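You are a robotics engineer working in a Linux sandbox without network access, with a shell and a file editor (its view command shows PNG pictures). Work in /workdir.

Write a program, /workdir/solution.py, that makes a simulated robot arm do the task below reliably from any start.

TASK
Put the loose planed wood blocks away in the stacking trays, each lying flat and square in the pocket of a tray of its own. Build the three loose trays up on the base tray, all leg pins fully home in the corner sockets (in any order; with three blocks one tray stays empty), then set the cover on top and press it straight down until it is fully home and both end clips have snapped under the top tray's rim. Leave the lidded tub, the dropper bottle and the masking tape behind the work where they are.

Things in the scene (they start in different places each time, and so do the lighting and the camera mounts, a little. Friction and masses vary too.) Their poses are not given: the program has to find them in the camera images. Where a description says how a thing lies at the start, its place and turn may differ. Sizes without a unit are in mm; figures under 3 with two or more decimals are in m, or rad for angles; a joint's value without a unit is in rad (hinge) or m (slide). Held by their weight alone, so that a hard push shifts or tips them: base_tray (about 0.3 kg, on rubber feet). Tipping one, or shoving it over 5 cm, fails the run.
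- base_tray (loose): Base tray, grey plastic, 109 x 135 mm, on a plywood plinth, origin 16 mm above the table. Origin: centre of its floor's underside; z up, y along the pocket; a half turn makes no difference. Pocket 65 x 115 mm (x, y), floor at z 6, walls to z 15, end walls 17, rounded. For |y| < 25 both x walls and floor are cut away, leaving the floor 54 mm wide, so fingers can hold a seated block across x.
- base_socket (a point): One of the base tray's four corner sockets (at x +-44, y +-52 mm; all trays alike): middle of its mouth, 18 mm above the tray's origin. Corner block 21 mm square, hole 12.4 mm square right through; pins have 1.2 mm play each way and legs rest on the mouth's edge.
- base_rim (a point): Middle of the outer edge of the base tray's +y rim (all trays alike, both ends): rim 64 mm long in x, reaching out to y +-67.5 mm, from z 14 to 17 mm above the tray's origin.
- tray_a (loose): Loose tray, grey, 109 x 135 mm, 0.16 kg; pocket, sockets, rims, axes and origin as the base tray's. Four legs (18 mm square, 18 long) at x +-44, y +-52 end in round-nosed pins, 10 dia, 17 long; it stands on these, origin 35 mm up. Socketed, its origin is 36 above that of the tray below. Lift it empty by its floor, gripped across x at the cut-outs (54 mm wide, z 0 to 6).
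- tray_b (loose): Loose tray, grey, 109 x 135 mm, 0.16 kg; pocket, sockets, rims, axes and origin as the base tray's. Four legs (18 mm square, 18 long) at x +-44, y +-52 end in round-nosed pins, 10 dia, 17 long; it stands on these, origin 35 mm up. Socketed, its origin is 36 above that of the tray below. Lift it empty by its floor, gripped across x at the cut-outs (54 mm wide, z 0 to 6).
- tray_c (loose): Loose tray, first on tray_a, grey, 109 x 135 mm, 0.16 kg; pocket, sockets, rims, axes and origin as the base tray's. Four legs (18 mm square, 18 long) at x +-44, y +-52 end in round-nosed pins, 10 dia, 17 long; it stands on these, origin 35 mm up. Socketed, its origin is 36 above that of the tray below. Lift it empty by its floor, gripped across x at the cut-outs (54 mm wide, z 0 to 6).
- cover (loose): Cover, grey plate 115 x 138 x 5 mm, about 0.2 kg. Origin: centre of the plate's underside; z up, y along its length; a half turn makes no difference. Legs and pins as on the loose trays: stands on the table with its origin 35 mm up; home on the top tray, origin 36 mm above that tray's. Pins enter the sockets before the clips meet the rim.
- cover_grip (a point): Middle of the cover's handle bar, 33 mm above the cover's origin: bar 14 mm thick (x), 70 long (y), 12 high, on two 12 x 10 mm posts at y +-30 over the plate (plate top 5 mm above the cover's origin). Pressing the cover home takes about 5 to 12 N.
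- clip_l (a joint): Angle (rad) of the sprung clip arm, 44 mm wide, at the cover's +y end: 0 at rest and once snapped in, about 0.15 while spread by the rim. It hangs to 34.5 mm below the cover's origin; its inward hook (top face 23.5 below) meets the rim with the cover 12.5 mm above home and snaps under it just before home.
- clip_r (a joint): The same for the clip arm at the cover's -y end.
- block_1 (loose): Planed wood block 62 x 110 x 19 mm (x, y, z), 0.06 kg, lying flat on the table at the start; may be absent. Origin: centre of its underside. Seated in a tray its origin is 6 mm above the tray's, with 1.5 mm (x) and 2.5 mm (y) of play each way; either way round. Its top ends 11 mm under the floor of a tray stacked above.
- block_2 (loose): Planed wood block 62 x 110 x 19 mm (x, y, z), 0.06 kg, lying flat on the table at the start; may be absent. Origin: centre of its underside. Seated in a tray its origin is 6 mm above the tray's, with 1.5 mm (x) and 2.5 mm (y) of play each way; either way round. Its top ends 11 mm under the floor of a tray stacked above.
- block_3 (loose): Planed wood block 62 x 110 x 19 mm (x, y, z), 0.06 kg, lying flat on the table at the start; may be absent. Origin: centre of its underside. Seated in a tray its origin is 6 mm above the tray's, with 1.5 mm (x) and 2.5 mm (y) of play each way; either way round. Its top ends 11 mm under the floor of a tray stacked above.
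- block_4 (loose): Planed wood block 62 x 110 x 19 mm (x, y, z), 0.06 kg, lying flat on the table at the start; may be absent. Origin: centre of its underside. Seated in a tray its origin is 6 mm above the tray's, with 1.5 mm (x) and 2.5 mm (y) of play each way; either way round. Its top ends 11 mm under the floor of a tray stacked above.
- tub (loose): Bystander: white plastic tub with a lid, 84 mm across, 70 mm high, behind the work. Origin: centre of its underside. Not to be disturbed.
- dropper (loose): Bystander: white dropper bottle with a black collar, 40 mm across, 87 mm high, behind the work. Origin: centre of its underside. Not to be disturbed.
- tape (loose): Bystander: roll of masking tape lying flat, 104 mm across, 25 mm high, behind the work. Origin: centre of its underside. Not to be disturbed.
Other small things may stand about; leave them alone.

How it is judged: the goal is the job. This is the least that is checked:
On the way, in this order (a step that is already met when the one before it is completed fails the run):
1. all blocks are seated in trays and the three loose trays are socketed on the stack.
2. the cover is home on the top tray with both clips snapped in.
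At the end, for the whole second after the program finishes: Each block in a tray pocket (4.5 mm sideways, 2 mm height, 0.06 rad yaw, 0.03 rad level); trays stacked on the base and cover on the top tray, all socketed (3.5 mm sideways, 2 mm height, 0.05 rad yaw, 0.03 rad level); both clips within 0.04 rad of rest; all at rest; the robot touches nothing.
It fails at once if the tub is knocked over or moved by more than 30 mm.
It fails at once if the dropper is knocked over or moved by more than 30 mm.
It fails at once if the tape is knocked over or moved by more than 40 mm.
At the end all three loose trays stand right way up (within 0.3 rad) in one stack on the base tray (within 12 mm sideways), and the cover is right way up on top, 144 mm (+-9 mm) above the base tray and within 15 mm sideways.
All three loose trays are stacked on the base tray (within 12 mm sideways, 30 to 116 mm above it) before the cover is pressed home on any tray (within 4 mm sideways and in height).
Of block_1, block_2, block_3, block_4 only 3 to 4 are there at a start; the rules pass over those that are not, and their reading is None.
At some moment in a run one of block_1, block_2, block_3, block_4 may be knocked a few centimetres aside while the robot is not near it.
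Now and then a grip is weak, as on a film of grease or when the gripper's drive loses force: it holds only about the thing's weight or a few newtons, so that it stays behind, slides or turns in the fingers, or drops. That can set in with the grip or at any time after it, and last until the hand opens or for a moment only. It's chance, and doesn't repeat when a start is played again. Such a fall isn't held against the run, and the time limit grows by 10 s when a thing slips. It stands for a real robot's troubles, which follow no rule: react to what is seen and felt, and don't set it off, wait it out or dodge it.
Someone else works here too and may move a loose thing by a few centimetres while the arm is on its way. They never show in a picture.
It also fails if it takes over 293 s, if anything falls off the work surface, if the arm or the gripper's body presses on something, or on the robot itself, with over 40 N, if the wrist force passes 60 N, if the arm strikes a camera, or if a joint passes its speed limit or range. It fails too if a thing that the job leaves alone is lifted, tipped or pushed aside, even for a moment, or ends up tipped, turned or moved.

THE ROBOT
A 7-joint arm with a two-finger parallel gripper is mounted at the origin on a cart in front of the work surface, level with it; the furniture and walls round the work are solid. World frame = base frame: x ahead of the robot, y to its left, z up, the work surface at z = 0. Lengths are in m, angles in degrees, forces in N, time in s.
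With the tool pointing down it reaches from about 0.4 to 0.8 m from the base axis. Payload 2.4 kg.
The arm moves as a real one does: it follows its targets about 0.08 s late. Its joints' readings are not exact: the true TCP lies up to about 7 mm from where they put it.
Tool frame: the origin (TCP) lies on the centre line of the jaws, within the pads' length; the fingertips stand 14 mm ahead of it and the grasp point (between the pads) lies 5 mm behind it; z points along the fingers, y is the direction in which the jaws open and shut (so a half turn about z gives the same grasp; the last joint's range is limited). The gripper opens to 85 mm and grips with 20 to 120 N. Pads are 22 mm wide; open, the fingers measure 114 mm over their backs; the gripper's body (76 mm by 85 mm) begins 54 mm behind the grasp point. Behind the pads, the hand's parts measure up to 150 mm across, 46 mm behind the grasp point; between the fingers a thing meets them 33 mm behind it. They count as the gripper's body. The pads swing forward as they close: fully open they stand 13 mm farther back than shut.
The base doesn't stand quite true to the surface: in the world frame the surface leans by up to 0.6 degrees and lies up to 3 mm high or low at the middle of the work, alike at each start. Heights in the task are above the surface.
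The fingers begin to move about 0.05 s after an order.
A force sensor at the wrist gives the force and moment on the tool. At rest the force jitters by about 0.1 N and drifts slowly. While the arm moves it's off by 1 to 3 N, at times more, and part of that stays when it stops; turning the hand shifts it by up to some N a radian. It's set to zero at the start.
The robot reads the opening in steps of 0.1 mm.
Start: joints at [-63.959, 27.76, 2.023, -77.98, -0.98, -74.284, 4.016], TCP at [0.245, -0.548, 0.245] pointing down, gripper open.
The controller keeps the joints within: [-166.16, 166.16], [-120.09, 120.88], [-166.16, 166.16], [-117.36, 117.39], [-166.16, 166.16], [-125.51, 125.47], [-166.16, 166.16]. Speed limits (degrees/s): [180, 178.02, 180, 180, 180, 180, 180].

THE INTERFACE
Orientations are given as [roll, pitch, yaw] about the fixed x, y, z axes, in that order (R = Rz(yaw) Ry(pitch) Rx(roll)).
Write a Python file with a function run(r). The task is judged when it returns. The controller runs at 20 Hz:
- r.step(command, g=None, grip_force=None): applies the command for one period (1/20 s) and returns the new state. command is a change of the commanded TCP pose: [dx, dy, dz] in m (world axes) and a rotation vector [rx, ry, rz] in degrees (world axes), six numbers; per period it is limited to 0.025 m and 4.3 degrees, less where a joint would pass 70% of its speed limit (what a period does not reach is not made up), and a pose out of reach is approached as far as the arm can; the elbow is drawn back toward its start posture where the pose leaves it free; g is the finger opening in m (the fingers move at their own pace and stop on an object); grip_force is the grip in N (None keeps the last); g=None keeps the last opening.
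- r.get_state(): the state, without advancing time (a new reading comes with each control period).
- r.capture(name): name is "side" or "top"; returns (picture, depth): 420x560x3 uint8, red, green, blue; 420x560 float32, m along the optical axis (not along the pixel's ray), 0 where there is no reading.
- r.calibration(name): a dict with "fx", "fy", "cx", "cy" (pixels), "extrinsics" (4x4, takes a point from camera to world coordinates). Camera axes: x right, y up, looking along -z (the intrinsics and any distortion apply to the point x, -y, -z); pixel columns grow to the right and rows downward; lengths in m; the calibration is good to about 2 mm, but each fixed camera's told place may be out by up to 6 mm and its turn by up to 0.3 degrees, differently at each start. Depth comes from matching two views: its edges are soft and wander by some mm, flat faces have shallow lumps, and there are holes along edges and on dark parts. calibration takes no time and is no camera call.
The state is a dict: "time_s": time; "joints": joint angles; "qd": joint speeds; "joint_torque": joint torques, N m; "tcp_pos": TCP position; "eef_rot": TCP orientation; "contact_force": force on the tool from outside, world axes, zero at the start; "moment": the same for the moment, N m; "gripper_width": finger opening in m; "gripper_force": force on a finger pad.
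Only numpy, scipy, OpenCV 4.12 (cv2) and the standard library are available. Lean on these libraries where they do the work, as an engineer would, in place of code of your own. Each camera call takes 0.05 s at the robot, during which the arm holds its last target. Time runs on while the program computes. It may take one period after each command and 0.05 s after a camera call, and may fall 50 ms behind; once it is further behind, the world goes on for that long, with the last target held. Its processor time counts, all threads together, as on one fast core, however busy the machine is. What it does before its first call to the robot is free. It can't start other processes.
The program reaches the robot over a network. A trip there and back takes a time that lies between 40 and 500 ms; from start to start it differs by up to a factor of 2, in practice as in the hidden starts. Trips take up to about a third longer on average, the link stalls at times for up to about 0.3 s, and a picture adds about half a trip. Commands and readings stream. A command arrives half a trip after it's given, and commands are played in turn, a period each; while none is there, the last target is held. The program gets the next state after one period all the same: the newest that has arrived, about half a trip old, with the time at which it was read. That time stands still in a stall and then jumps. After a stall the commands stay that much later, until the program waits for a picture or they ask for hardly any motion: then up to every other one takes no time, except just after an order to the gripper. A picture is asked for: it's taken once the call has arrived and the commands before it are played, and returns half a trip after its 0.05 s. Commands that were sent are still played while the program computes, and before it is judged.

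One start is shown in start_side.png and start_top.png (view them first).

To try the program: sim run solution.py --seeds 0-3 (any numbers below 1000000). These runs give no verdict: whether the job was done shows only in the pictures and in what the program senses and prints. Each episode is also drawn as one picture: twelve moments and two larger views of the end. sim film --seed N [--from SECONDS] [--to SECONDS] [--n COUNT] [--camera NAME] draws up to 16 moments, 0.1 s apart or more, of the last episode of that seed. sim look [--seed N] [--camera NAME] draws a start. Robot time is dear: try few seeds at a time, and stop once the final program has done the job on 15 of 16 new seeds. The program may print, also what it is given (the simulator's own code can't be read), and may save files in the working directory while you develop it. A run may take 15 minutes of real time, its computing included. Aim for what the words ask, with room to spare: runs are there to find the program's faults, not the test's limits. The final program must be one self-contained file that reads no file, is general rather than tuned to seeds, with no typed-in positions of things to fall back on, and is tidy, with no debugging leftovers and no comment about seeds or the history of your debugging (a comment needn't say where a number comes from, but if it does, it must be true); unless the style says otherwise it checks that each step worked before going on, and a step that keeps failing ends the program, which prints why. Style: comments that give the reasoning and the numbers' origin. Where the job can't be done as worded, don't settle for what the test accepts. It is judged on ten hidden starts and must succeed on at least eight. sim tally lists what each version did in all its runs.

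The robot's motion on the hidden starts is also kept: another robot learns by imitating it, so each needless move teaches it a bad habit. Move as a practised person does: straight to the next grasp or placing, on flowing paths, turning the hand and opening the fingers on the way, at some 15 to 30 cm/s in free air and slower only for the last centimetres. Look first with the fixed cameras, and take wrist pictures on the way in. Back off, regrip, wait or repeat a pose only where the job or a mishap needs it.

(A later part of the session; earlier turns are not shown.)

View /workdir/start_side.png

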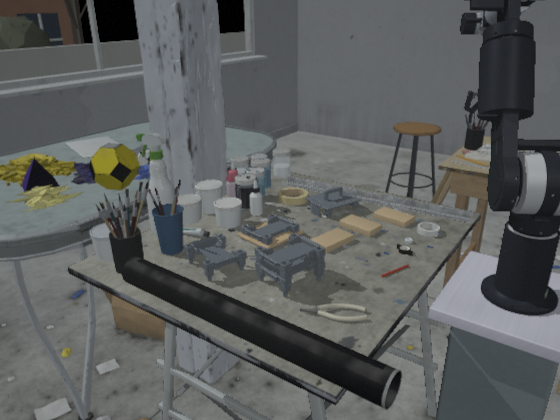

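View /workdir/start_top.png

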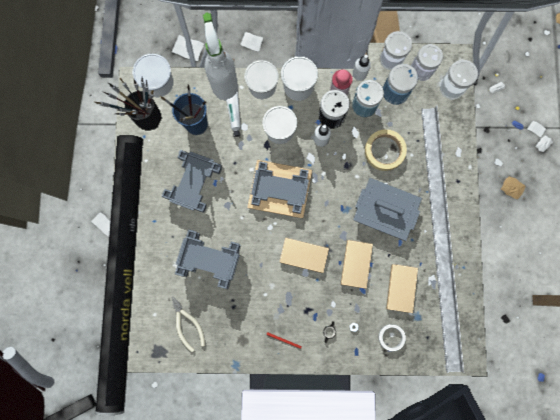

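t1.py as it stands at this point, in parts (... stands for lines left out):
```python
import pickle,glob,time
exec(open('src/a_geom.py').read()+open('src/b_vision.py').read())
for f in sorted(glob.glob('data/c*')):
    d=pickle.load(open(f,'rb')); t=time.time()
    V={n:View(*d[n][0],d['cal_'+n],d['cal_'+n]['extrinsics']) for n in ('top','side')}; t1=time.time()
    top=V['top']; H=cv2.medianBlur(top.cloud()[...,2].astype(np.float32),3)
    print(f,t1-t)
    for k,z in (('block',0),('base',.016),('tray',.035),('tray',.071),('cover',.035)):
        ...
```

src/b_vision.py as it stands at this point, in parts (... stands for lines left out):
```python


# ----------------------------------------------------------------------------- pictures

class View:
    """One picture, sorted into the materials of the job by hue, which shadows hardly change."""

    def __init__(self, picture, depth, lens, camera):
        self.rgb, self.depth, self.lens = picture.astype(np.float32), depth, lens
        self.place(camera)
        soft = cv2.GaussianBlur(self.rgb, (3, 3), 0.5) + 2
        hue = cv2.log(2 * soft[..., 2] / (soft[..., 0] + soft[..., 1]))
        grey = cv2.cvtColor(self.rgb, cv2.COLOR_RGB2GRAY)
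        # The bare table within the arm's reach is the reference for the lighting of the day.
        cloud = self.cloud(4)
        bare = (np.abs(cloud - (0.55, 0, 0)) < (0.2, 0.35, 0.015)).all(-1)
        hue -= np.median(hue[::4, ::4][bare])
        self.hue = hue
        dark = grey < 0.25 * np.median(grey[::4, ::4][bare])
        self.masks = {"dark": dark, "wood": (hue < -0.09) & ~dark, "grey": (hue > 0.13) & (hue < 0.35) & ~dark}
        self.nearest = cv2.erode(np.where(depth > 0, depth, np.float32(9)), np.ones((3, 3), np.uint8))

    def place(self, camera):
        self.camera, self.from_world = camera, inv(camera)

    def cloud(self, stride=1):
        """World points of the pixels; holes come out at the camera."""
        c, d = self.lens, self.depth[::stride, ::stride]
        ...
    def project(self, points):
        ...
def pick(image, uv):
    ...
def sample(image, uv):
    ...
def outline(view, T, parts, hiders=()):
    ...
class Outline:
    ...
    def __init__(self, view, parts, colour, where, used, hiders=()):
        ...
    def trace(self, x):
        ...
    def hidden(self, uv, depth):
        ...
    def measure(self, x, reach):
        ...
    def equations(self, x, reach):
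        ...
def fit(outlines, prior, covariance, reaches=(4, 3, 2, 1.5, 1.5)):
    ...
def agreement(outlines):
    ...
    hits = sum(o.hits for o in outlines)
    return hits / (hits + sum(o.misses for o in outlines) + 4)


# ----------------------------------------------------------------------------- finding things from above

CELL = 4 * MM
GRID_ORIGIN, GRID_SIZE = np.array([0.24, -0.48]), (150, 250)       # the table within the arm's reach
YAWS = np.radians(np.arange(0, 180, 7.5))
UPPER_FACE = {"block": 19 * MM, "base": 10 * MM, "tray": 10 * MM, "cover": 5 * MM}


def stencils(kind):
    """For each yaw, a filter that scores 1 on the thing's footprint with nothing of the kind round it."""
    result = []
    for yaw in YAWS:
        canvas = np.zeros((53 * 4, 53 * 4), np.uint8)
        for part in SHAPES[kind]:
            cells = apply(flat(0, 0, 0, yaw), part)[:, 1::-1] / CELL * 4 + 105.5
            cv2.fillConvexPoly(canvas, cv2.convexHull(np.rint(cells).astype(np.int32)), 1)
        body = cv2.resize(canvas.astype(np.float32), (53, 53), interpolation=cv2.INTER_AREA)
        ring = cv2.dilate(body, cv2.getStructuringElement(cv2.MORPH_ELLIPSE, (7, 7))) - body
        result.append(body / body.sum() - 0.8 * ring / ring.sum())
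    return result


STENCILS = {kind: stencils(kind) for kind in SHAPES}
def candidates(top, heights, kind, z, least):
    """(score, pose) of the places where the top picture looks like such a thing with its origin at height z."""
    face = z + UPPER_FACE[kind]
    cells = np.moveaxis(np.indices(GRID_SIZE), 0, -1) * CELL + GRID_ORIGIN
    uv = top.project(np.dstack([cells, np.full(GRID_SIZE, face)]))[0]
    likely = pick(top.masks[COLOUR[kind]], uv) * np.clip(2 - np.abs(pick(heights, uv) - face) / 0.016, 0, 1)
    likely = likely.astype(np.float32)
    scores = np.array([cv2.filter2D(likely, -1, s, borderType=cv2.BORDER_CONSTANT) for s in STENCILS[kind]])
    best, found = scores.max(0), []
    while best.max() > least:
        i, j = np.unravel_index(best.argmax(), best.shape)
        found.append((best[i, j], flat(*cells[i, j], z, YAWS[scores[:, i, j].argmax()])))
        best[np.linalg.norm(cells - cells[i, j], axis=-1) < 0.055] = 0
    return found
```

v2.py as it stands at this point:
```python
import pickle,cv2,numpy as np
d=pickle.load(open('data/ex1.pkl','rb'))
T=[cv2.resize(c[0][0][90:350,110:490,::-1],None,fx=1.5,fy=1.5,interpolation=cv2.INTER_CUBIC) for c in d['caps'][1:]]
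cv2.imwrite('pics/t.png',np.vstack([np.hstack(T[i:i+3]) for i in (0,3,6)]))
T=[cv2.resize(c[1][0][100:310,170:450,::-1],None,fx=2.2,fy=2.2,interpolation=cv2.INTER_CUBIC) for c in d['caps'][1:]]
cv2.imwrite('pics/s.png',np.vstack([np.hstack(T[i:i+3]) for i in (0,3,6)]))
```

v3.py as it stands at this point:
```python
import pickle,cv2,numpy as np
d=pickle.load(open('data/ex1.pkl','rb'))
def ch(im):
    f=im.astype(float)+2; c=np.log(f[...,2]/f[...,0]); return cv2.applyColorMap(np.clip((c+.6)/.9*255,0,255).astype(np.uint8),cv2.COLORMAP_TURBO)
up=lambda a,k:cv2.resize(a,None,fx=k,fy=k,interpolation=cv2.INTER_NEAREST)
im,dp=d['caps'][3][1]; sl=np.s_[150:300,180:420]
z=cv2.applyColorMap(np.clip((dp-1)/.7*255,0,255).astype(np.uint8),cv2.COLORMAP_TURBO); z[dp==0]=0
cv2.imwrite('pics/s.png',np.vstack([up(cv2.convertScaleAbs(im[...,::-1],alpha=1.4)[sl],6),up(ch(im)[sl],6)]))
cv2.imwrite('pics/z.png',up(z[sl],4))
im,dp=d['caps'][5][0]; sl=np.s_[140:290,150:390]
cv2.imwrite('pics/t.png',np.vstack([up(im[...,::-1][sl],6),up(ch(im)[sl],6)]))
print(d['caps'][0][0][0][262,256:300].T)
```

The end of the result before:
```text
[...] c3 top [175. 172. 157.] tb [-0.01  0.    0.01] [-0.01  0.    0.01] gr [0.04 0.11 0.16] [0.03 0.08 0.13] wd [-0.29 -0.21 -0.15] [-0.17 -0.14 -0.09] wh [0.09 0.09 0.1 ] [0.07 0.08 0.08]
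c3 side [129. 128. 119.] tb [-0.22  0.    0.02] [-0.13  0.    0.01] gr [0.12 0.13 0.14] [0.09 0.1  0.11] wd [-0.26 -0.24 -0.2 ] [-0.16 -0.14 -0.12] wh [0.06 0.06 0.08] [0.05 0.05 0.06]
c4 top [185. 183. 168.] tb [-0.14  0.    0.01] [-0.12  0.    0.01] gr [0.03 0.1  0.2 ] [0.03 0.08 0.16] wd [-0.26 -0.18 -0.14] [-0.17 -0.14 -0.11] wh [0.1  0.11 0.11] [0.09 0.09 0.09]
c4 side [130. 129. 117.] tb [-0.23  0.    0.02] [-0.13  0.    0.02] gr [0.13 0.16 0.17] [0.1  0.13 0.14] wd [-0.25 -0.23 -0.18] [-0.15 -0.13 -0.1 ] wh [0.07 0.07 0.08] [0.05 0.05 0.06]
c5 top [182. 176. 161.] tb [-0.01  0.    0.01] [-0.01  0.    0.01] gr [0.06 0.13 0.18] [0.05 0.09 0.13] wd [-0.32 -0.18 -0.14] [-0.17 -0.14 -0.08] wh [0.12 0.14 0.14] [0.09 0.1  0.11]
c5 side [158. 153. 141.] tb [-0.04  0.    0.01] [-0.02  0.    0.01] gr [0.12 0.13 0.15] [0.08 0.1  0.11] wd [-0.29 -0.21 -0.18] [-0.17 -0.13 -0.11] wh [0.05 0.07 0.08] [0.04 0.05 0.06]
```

```bash
cd /workdir; python3 - <<'E'
s=open('src/b_vision.py').read()
s=s.replace("def __init__(self, picture, depth, lens, camera):","def __init__(self, picture, depth, lens, camera, plastic_hue=0.1):")
s=s.replace("cv2.log(2 * soft[..., 2] / (soft[..., 0] + soft[..., 1]))","cv2.log(soft[..., 2] / soft[..., 0])")
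s=s.replace('''        hue -= np.median(hue[::4, ::4][bare])
        self.hue = hue
        dark = grey < 0.25 * np.median(grey[::4, ::4][bare])
        self.masks = {"dark": dark, "wood": (hue < -0.09) & ~dark, "grey": (hue > 0.13) & (hue < 0.35) & ~dark}
''','''        self.hue = hue - np.median(hue[::4, ::4][bare])
        dark = grey < 0.25 * np.median(grey[::4, ::4][bare])
        # Read from pictures: wood's hue is about -0.22, the plastic's 0.12 to 0.2, white's half of that.
        self.masks = {"dark": dark, "wood": (self.hue < -0.08) & ~dark}
        self.learn_plastic(plastic_hue)
''')
s=s.replace('''    def place(self, camera):''','''    def learn_plastic(self, hue):
        self.masks["grey"] = (self.hue > 0.68 * hue) & (self.hue < hue + 0.2) & ~self.masks["dark"]

    def place(self, camera):''')
s=s.replace("GRID_ORIGIN, GRID_SIZE = np.array([0.24, -0.48]), (150, 250)       # the table within the arm's reach",
"GRID_ORIGIN, GRID_SIZE = np.array([0.22, -0.48]), (160, 256)       # the table within the arm's reach")
s=s.replace('''        result.append(body / body.sum() - 0.8 * ring / ring.sum())
''','''        stencil = np.zeros(GRID_SIZE, np.float32)
        stencil[:53, :53] = body / body.sum() - 0.8 * ring / ring.sum()
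        result.append(cv2.dft(np.roll(stencil, (-26, -26), (0, 1))))
''').replace("For each yaw, a filter","For each yaw, the spectrum of a filter")
s=s.replace('''    likely = likely.astype(np.float32)
    scores = np.array([cv2.filter2D(likely, -1, s, borderType=cv2.BORDER_CONSTANT) for s in STENCILS[kind]])
''','''    spectrum = cv2.dft(likely.astype(np.float32))
    scores = np.array([cv2.idft(cv2.mulSpectrums(spectrum, s, 0, conjB=True), flags=cv2.DFT_SCALE | cv2.DFT_REAL_OUTPUT)
                       for s in STENCILS[kind]])
''')
open('src/b_vision.py','w').write(s)
E
cat > t1.py <<'E'
import pickle,glob,time
exec(open('src/a_geom.py').read()+open('src/b_vision.py').read())
np.set_printoptions(precision=2,suppress=True,linewidth=170)
def draw(v,os_,sl,k=6):
    im=cv2.resize(cv2.convertScaleAbs(v.rgb[...,::-1],alpha=1.2),None,fx=k,fy=k,interpolation=cv2.INTER_CUBIC)
    for o in os_:
        if o.view is v and len(o.normals):
            uv,off,f=o.last
            for p,n,e,g in zip(uv,o.normals,off,f):
                q=tuple(((p+.5)*k-.5).round().astype(int)); cv2.circle(im,q,1,(0,255,0) if g and abs(e)<.6 else (0,0,255) if g else (255,0,0),-1)
    return im[sl[0]*k:sl[1]*k,sl[2]*k:sl[3]*k]
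def ba(top_,side_,ct,cs,verbose=True):
    t=time.time()
    V={'top':View(*top_,ct,ct['extrinsics']),'side':View(*side_,cs,cs['extrinsics'])}
    top=V['top']; H=cv2.medianBlur(top.cloud()[...,2].astype(np.float32),3)
    C=[(s,k,T) for k,z in (('block',0),('base',.016),('tray',.035),('tray',.071),('cover',.035)) for s,T in candidates(top,H,k,z,.6)]
    C.sort(key=lambda c:-c[0]); items=[]
    for s,k,T in C:
        if all(apart(T,U)>.06 for _,_,U in items): items.append((s,k,T))
    t1=time.time()
    for v in V.values():
        pts=np.vstack([apply(T,np.mgrid[-.02:.021:.01,-.04:.041:.01,.006:.007].reshape(3,-1).T) for s,k,T in items if k!='block'])
        v.learn_plastic(np.median(pick(v.hue,v.project(pts)[0])))
    os_=[]
    for i,(s,k,T) in enumerate(items):
        parts=SHAPES[k]
        if T[2,3]>.06: parts=parts+[p-(0,0,PITCH) for p in parts]
        for j,v in enumerate(V.values()):
            def where(x,T=T,v=v): return v.camera@inv(nudged(v.camera,x[:6]))@nudged(T,np.array([x[6],x[7],0,0,0,x[8]]))
            os_.append(Outline(v,parts,COLOUR[k],where,np.r_[6*j:6*j+6,12+3*i:15+3*i])); os_[-1].k=k
    sd=np.r_[[.003]*3,[.003]*3,[.003]*3,[.003]*3,[.01,.01,.1]*len(items)]
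    x,P=fit(os_,np.zeros(len(sd)),np.diag(sd**2),(5,5,4,3,2,2,1.5,1.5))
    if verbose:
      print([(k,round(float(s),2)) for s,k,T in items],round(t1-t,2),round(time.time()-t1,2))
      print(' cams',x[:12]*1e3,np.sqrt(np.diag(P))[:12]*1e3)
      for o in os_:
        uv,off,f=o.last; g=f&(abs(off)<1.2); A=np.c_[o.normals[g],np.ones(g.sum())]; c=np.linalg.lstsq(A,off[g],rcond=None)[0]
        print('   ',o.k,len(f),o.hits,o.misses,c,np.std(off[g]-A@c).round(2),end='\n' if o.view is not top else '')
    poses=[(k,nudged(T,np.array([x[12+3*i],x[13+3*i],0,0,0,x[14+3*i]]))) for i,(s,k,T) in enumerate(items)]
    return V,os_,x,poses
if __name__=='__main__':
  acc={}
  for n,f in enumerate(sorted(glob.glob('data/c*'))):
    d=pickle.load(open(f,'rb'))
    V,os_,x,poses=ba(d['top'][0],d['side'][0],d['cal_top'],d['cal_side'])
    if n==2: cv2.imwrite('pics/t.png',np.vstack([draw(V['top'],os_,(150,310,140,440)),draw(V['side'],os_,(175,305,150,450))]))
    v=V['top']; v.place(nudged(v.camera,x[:6]))
    for k,T in poses:
        if k=='block': continue
        g=np.moveaxis(np.mgrid[-80:80:.25,-80:80:.25],0,-1)*MM
        uv=v.project(apply(T,np.dstack([g,np.full(g.shape[:2],.012 if k!='cover' else .003)])))[0]
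        a=np.dstack([sample(v.hue,uv)*600+128,sample(v.rgb[...,1].copy(),uv)*1.3]); a=(a+a[::-1]+a[:,::-1]+a[::-1,::-1])/4
        acc.setdefault(k,[]).append(a)
  im=np.hstack([np.vstack([np.mean(a,0)[...,0],np.mean(a,0)[...,1]]) for a in acc.values()]).clip(0,255).astype(np.uint8)
  im[::40,::4]=255; im[::4,::40]=255
  cv2.imwrite('pics/z.png',im)
E
python3 t1.py
```

View /workdir/pics/t.png

View /workdir/pics/z.png

```text
[('block', 0.91), ('tray', 0.88), ('block', 0.87), ('base', 0.87), ('block', 0.86), ('tray', 0.85), ('block', 0.84), ('cover', 0.8)] 0.17 0.41
 cams [-0.24  1.09  1.62 -7.41 -3.13 -1.77 -2.87  5.87 -1.19 -4.09  2.09  2.8 ] [2.39 2.35 1.12 1.71 1.82 1.9  2.3  2.14 1.23 0.78 1.06 1.83]
    block 119 118 0 [-0.06 -0.05  0.28] 0.21    block 93 93 0 [ 0.13 -0.05 -0.07] 0.18
    tray 220 209 7 [ 0.09 -0.   -0.05] 0.35    tray 155 138 13 [-0.09  0.14 -0.21] 0.33
    block 120 120 0 [ 0.01 -0.03  0.06] 0.17    block 84 83 0 [0.03 0.04 0.02] 0.15
    base 211 188 31 [-0.    0.03 -0.16] 0.31    base 178 152 22 [-0.05  0.03 -0.08] 0.36
    block 118 118 0 [-0.04 -0.03  0.2 ] 0.16    block 88 43 2 [ 0.07 -0.08  0.07] 0.17
    tray 276 218 11 [-0.03  0.06  0.06] 0.46    tray 271 244 18 [-0.   -0.04 -0.22] 0.38
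    block 119 119 0 [0.03 0.01 0.22] 0.17    block 86 86 0 [-0.01  0.09 -0.07] 0.21
    cover 178 143 3 [ 0.04 -0.    0.03] 0.4    cover 184 162 16 [-0.05 -0.22 -0.17] 0.35
[('block', 0.91), ('block', 0.9), ('block', 0.89), ('cover', 0.88), ('tray', 0.88), ('tray', 0.87), ('block', 0.87), ('base', 0.87)] 0.1 0.41
 cams [ 0.88  1.91 -1.92 -4.51  3.17  3.07  1.29  1.39  2.57 -7.85  1.57 -0.76] [2.41 2.32 1.13 1.7  1.84 1.9  2.3  2.12 1.24 0.75 1.04 1.82]
    block 118 118 0 [-0.06  0.03  0.26] 0.16    block 98 98 0 [ 0.01 -0.12 -0.2 ] 0.13
    block 122 122 0 [-0.02 -0.09  0.05] 0.17    block 76 76 0 [ 0.16  0.04 -0.19] 0.15
    block 118 118 0 [-0.02  0.    0.27] 0.14    block 91 91 0 [ 0.02 -0.07 -0.09] 0.2
    cover 178 163 5 [ 0.07  0.02 -0.04] 0.37    cover 147 122 13 [-0.06  0.2  -0.2 ] 0.34
    tray 237 227 7 [-0.06 -0.03 -0.01] 0.36    tray 235 204 7 [ 0.04 -0.16 -0.15] 0.37
    tray 256 233 16 [-0.01  0.07  0.01] 0.36    tray 263 225 16 [-0.05 -0.08 -0.13] 0.38
    block 120 120 0 [ 0.   -0.02 -0.01] 0.16    block 81 81 0 [ 0.01  0.06 -0.04] 0.13
    base 210 185 42 [ 0.14  0.02 -0.22] 0.3    base 169 149 10 [-0.12  0.22 -0.02] 0.31
[('block', 0.89), ('block', 0.89), ('block', 0.88), ('tray', 0.86), ('base', 0.85), ('cover', 0.85), ('tray', 0.83)] 0.07 0.28
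 cams [ 3.55  1.81 -0.77 -2.16  4.03 -2.77 -2.04 -0.8  -1.3  -1.26  5.97  0.78] [2.41 2.42 1.23 1.75 1.78 1.92 2.32 2.22 1.39 0.83 1.04 1.83]
    block 117 116 0 [-0.06 -0.02  0.15] 0.11    block 101 101 0 [ 0.07 -0.08 -0.16] 0.1
    block 117 117 0 [-0.07 -0.03  0.18] 0.12    block 93 93 0 [ 0.1  -0.1  -0.08] 0.15
    block 118 118 0 [-0.   -0.05  0.05] 0.15    block 86 86 0 [ 0.07  0.01 -0.11] 0.25
    tray 235 212 8 [-0.04 -0.01  0.08] 0.4    tray 190 173 7 [-0.04  0.03 -0.18] 0.34
    base 209 189 31 [ 0.02 -0.   -0.11] 0.31    base 166 156 15 [-0.03  0.13 -0.04] 0.34
    cover 179 155 1 [0.07 0.05 0.05] 0.22    cover 197 161 11 [-0.01 -0.09 -0.24] 0.39
    tray 220 196 3 [0.13 0.02 0.15] 0.41    tray 207 184 19 [-0.2   0.04 -0.06] 0.36
[('block', 0.89), ('tray', 0.88), ('block', 0.88), ('base', 0.86), ('block', 0.86), ('cover', 0.84), ('tray', 0.8)] 0.07 0.29
 cams [ 1.27 -1.5  -2.86 -1.7   0.74  1.36 -1.18  3.62  4.21 -7.59  6.83 -0.53] [2.47 2.39 1.25 1.73 1.93 1.95 2.36 2.21 1.43 0.91 1.17 1.85]
    block 117 117 0 [-0.04 -0.04  0.37] 0.18    block 95 71 0 [ 0.07 -0.03 -0.06] 0.1
    tray 236 216 9 [ 0.12  0.07 -0.01] 0.38    tray 182 130 11 [-0.16  0.23 -0.13] 0.39
    block 118 118 0 [ 0.   -0.05  0.2 ] 0.19    block 88 60 0 [ 0.03  0.11 -0.1 ] 0.21
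    base 208 181 49 [ 0.12  0.07 -0.29] 0.32    base 169 88 2 [-0.14  0.13  0.06] 0.24
    block 119 119 0 [-0.01 -0.04  0.17] 0.15    block 83 58 0 [ 0.1  -0.06 -0.09] 0.28
    cover 178 141 1 [-0.2  -0.01  0.09] 0.29    cover 193 152 13 [ 0.11 -0.26 -0.18] 0.39
    tray 234 185 14 [-0.02  0.01 -0.06] 0.35    tray 256 193 13 [-0.05 -0.05 -0.08] 0.36
[('block', 0.9), ('block', 0.9), ('block', 0.9), ('block', 0.9), ('base', 0.88), ('cover', 0.87), ('tray', 0.87), ('tray', 0.8)] 0.07 0.32
 cams [ 1.99 -1.07  2.99 -4.41  0.39  2.79 -3.06  5.87  2.35 -7.15  3.72 -2.49] [2.35 2.37 1.12 1.76 1.72 1.91 2.29 2.15 1.29 0.81 1.01 1.82]
    block 119 119 0 [-0.05  0.03  0.2 ] 0.17    block 98 68 0 [ 0.04 -0.1  -0.2 ] 0.13
    block 121 119 0 [-0.05 -0.15  0.07] 0.21    block 89 74 0 [ 0.15  0.11 -0.23] 0.19
    block 119 119 0 [-0.04 -0.04  0.2 ] 0.15    block 92 84 0 [ 0.07 -0.06 -0.2 ] 0.21
    block 120 120 0 [ 0.04  0.04 -0.1 ] 0.19    block 70 65 0 [-0.11  0.03 -0.18] 0.19
    base 212 188 28 [ 0.07  0.02 -0.3 ] 0.29    base 168 125 10 [-0.17  0.08 -0.07] 0.32
    cover 175 153 4 [-0.18  0.05 -0.09] 0.37    cover 198 171 20 [-0.02 -0.18 -0.3 ] 0.4
    tray 225 210 11 [ 0.08  0.05 -0.09] 0.4    tray 164 125 32 [-0.15  0.05 -0.31] 0.36
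    tray 296 250 12 [ 0.01 -0.1  -0.07] 0.31    tray 282 223 61 [ 0.05  0.11 -0.31] 0.32
[('base', 0.89), ('block', 0.89), ('block', 0.89), ('tray', 0.89), ('cover', 0.89), ('block', 0.88), ('tray', 0.84)] 0.07 0.29
 cams [-0.36 -0.06  4.25 -4.62 -1.16  1.66 -0.84  4.14 -1.85 -6.44  3.72 -0.13] [2.45 2.41 1.23 1.75 1.85 1.97 2.35 2.2  1.4  0.86 1.14 1.85]
    base 209 188 27 [ 0.02  0.01 -0.2 ] 0.28    base 175 158 19 [-0.09  0.02 -0.15] 0.3
    block 117 117 0 [-0.06 -0.09  0.24] 0.25    block 92 92 0 [ 0.12  0.01 -0.09] 0.19
    block 117 116 0 [-0.05 -0.21  0.19] 0.21    block 93 87 0 [ 0.2   0.08 -0.15] 0.1
    tray 224 216 8 [ 0.04  0.17 -0.06] 0.36    tray 212 175 24 [-0.2  -0.18 -0.23] 0.36
    cover 178 153 2 [-0.28 -0.07 -0.06] 0.35    cover 202 171 17 [ 0.14 -0.23 -0.32] 0.41
    block 119 107 0 [ 0.03  0.05 -0.03] 0.2    block 83 57 1 [-0.13  0.04  0.01] 0.21
    tray 237 198 6 [ 0.1   0.01 -0.03] 0.35    tray 224 157 19 [-0.1   0.18 -0.36] 0.4
```

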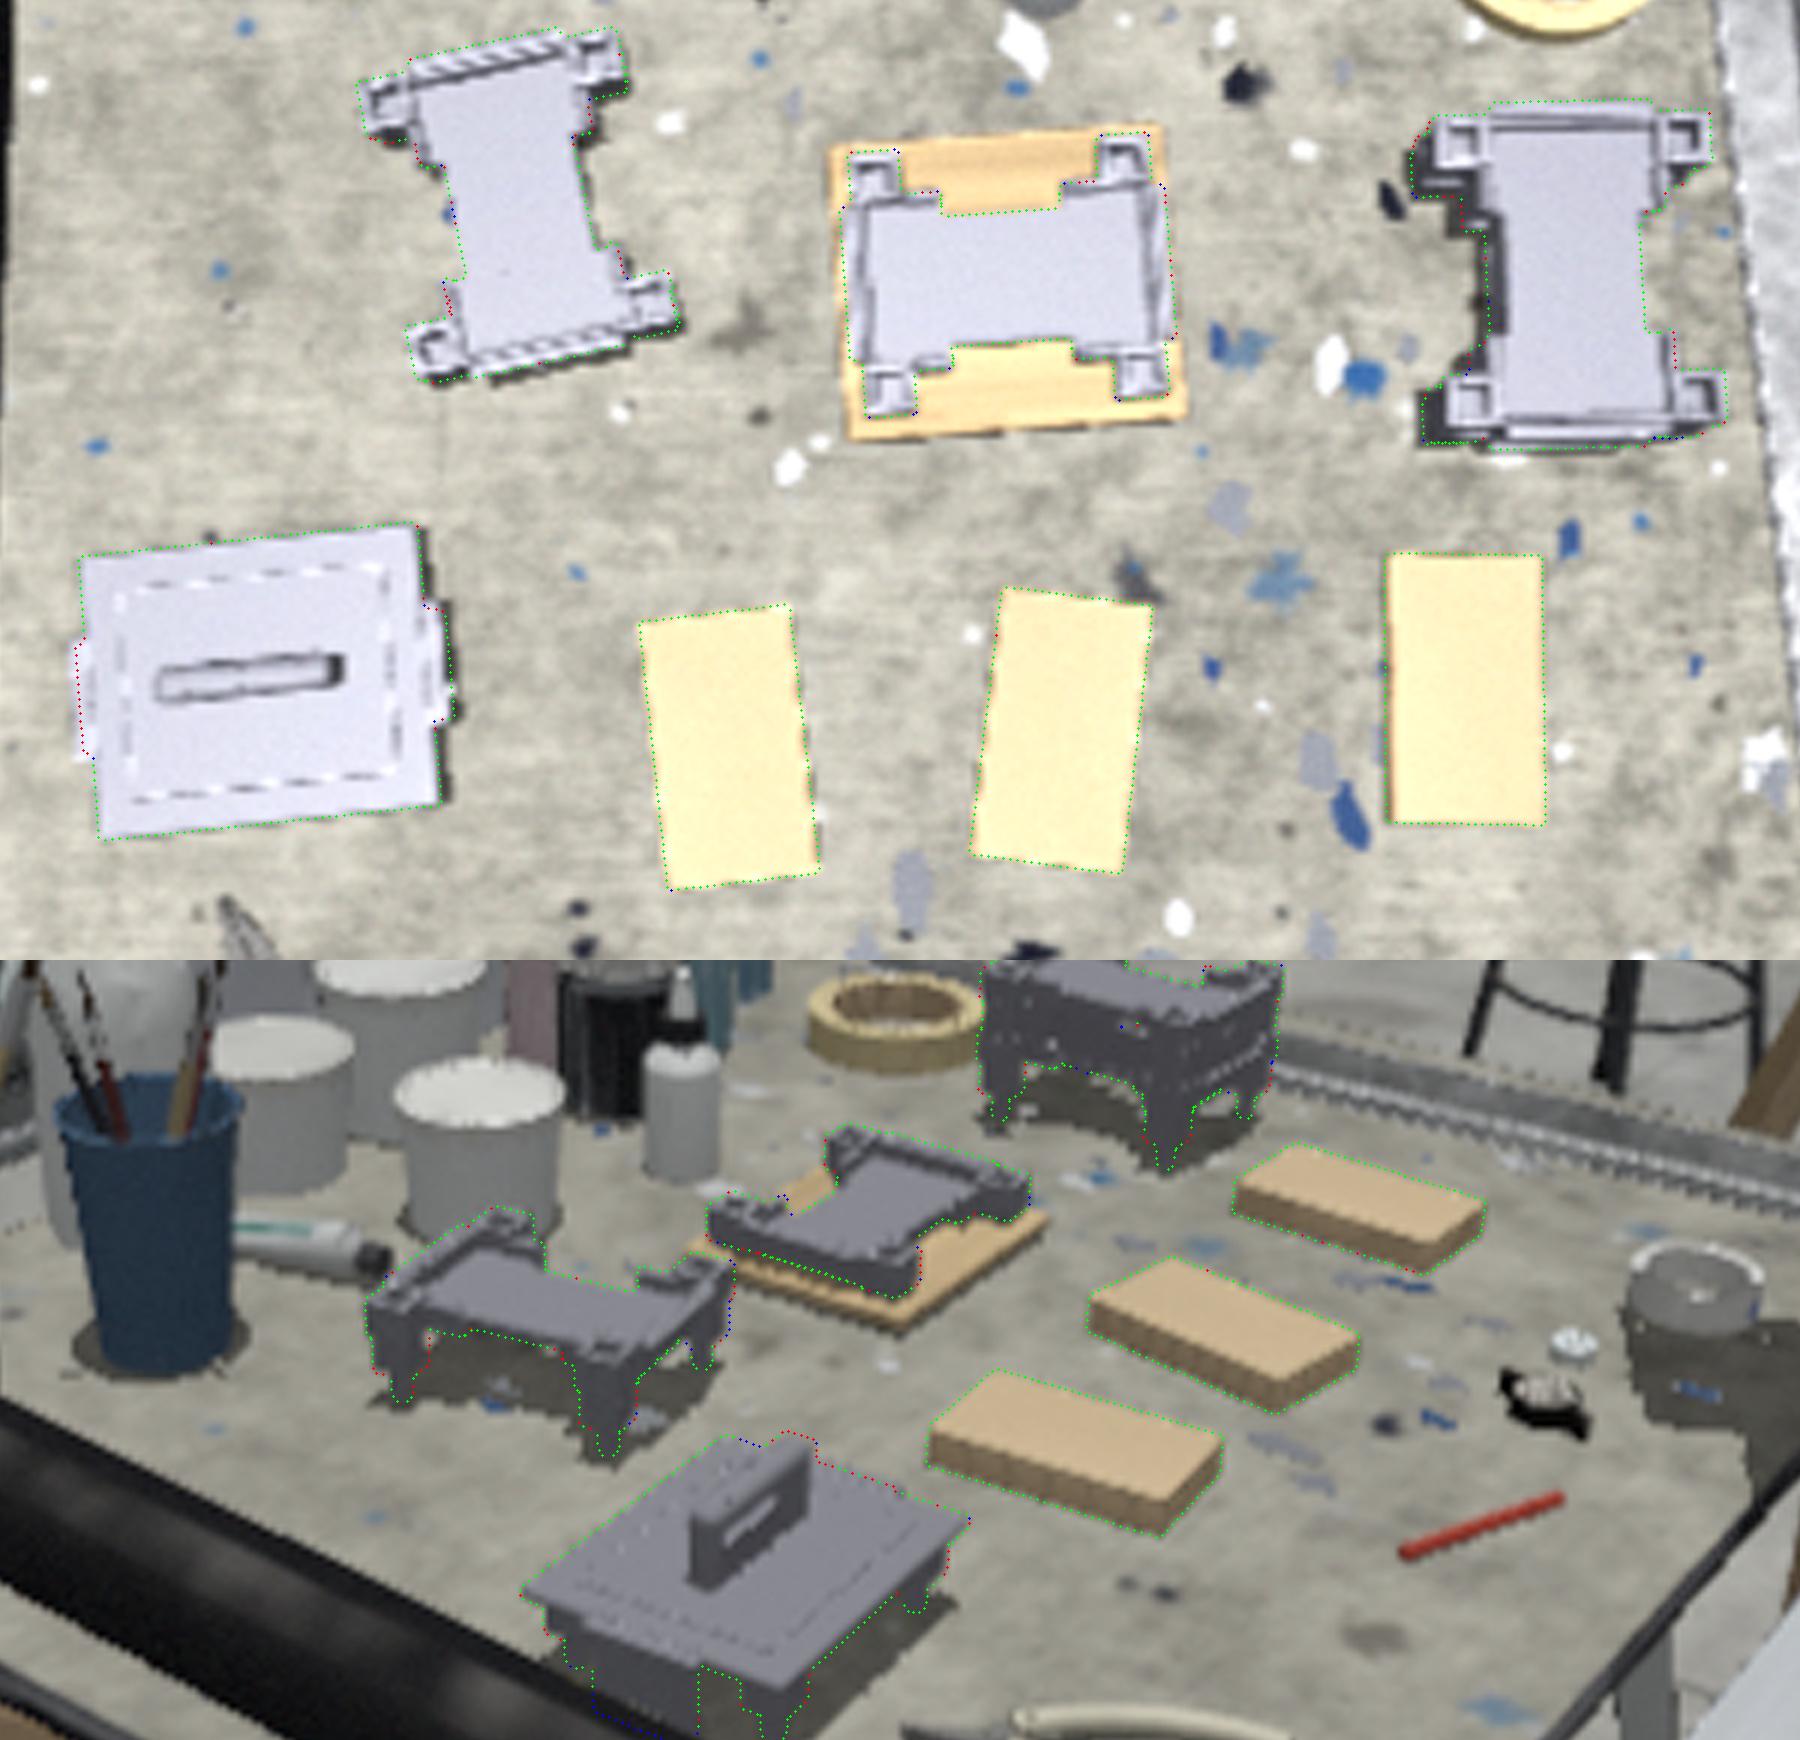

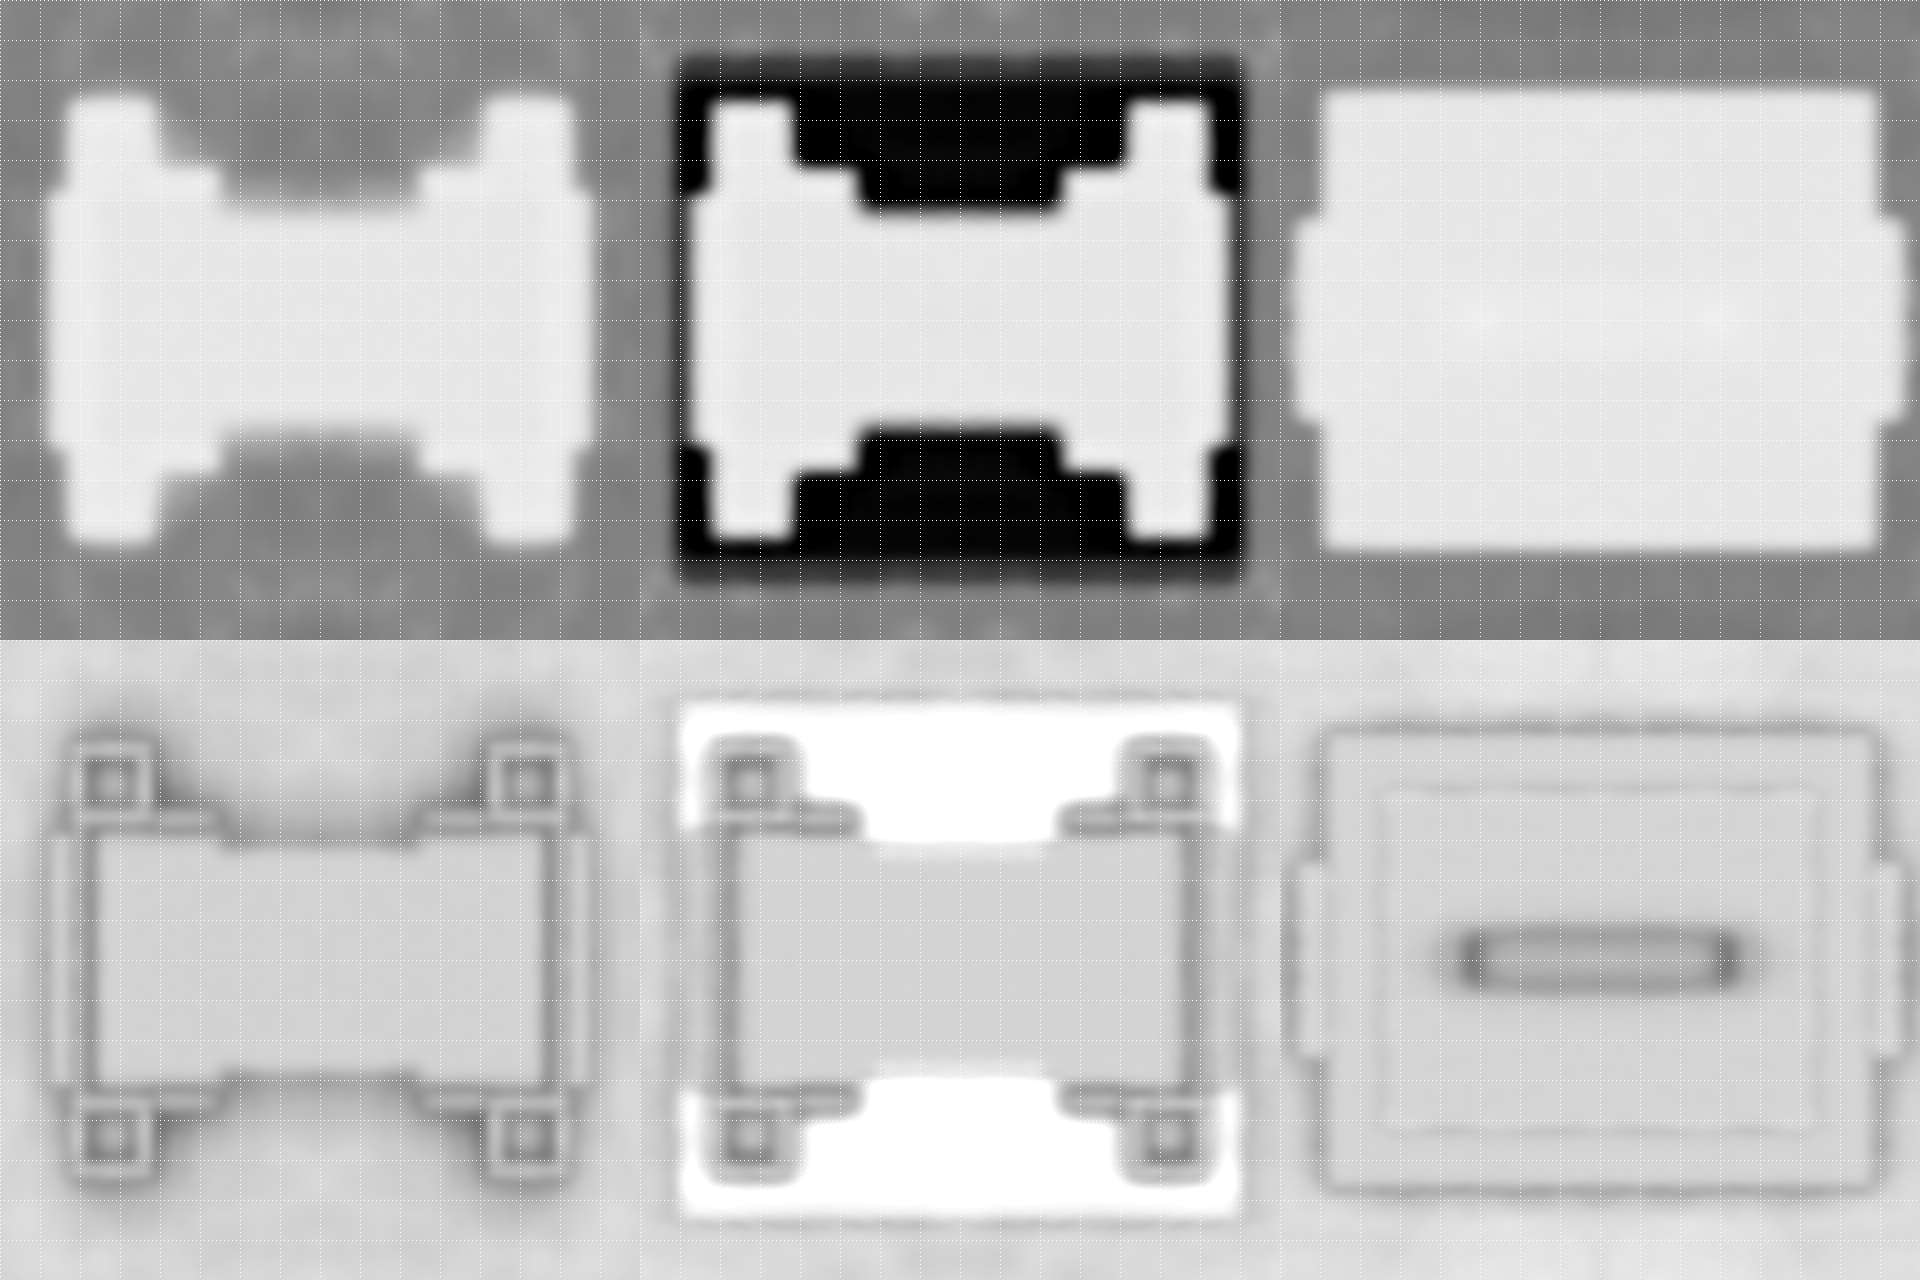

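```bash
cd /workdir; cat > t3.py <<'E'
exec(open('t1.py').read().split("if __name__")[0])
def rbox(x0,x1,y0,y1,z0,z1,r,taper=0):
    a=np.vstack([box(x0+r,x1-r,y0,y1,z1,z1),box(x0,x1,y0+r,y1-r,z1,z1),box(x0+r+taper,x1-r-taper,y0+taper,y1-taper,z0,z0),box(x0+taper,x1-taper,y0+r+taper,y1-r-taper,z0,z0)]); return np.unique(a,axis=0)
p=dict(wall=38.5,endy=62,endz=17,wz=15,legh=9,taper=0,r=0.5,cr=.5,pinr=5,bx=25,by=76,bz0=-2,bz1=5,cy0=70,cy1=74,cx=22,cz=-34.5,hy=35,hz=39,pz=5,rimy=67.5,rimz=14,fl=27,cut=25,cbz=18)
def shapes(p):
    w=p['wall']
    B=[box(-p['fl'],p['fl'],-60,60,0,6)]+both_ends(box(-w,w,p['cut'],61,0,6),box(-w,w,57.5,p['endy'],0,p['endz']),box(-32,32,58,p['rimy'],p['rimz'],17))+four_corners(box(32.5,w,p['cut'],61,0,p['wz']),rbox(33.5,54.5,41.5,62.5,0,p['cbz'],p['cr']))
    h=p['legh'];r=p['pinr']
    L=four_corners(rbox(44-h,44+h,52-h,52+h,-18,0,p['r'],p['taper']),lathe([(r,-18),(r,-30),(.7*r,-33.5),(1,-35)],44,52,8))
    return dict(base=B,tray=B+L,cover=[box(-57.5,57.5,-69,69,0,p['pz']),box(-7,7,-p['hy'],p['hy'],27,p['hz'])]+L+both_ends(box(-6,6,25,35,5,27),box(-p['bx'],p['bx'],69,p['by'],p['bz0'],p['bz1']),box(-p['cx'],p['cx'],p['cy0'],p['cy1'],p['cz'],0)))
for it in range(2):
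  SHAPES.update(shapes(p)); R=[]
  for f in sorted(glob.glob('data/c*')):
    d=pickle.load(open(f,'rb')); V,os_,x,poses=ba(d['top'][0],d['side'][0],d['cal_top'],d['cal_side'],False)
    R+=[(o,x,len(o.parts)>30) for o in os_ if o.k!='block']
  def cost(p):
    S=shapes(p); c=[]
    for o,x,two in R:
        o.parts=S[o.k]+([q-(0,0,PITCH) for q in S[o.k]] if two else []); o.trace(x); off,_=o.measure(x,2); c.append(np.log1p(((off-np.median(off))/.4)**2))
    return np.concatenate(c).mean()
  c0=cost(p)
  for k in p:
    for s in (1,-1,.5,-.5):
        for _ in range(4):
            q=dict(p);q[k]+=s
            if k in('r','cr') and q[k]<0: break
            c=cost(q)
            if c<c0-4e-4: p,c0=q,c
            else: break
  print(c0,p)
E
time python3 t3.py
cat > t4.py <<'E'
exec(open('t1.py').read().split("if __name__")[0])
d=pickle.load(open('data/ex1.pkl','rb'))
V,os_,x,poses=ba(d['caps'][0][0],d['caps'][0][1],d['top'],d['side'],False)
cam=nudged(d['side']['extrinsics'],x[6:12]); out=[]
for c in d['caps'][1:]:
    v=View(*c[1],d['side'],d['side']['extrinsics']); s=c[2]; p=s['tcp_pos']
    e=cam[:3,3]-p; e[2]=0; e/=np.linalg.norm(e); l=np.cross(UP,e)
    g=np.mgrid[260:-30:-1/3,-85:85:1/3]*MM
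    im=sample(v.rgb,v.project(p+g[0][...,None]*UP+g[1][...,None]*l)[0])[...,::-1]; im=(255*(im/160).clip(0,1)**.7).astype(np.uint8)
    im[::30,::5]=(0,0,255); im[::5,15::30]=(0,0,255); im[780,::2]=(0,255,0); im[::2,255]=(0,255,0); out.append(im)
    print(s['gripper_width'],s['eef_rot'][2]-np.degrees(np.arctan2(e[1],e[0])))
cv2.imwrite('pics/z.png',np.vstack([np.hstack(out[:4]),np.hstack(out[5:])]))
E
python3 t4.py
```

View /workdir/pics/z.png

```text
0.3222604583930605 {'wall': 38.0, 'endy': 63, 'endz': 15, 'wz': 15, 'legh': 8.5, 'taper': 0, 'r': 0.5, 'cr': 2.0, 'pinr': 5.5, 'bx': 24.5, 'by': 75.5, 'bz0': 0, 'bz1': 5, 'cy0': 69, 'cy1': 72.5, 'cx': 22.5, 'cz': -34.5, 'hy': 32, 'hz': 39, 'pz': 5, 'rimy': 67.5, 'rimz': 13, 'fl': 27.5, 'cut': 25, 'cbz': 18.5}
0.30840541137188016 {'wall': 38.0, 'endy': 63, 'endz': 14, 'wz': 15, 'legh': 8.5, 'taper': 0, 'r': 0.5, 'cr': 2.0, 'pinr': 5.5, 'bx': 24.5, 'by': 75.5, 'bz0': 0, 'bz1': 5, 'cy0': 68.5, 'cy1': 72.5, 'cx': 22.5, 'cz': -34.5, 'hy': 32, 'hz': 39, 'pz': 5, 'rimy': 67.5, 'rimz': 12, 'fl': 27.5, 'cut': 25, 'cbz': 18.5}
0.085384 -113.13208848793235
0.085384 -115.78033341959114
0.061984 -59.00731290829712
0.061984 -35.69375577836206
0.08496799999999999 -132.0558196157815
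0.061984 -34.55242160284516
0.053975999999999996 -214.56500887725173
0.014039999999999999 -184.558151366603
0.08496799999999999 -149.68660429735155

real	1m0.509s
user	1m0.671s
sys	0m0.528s
```

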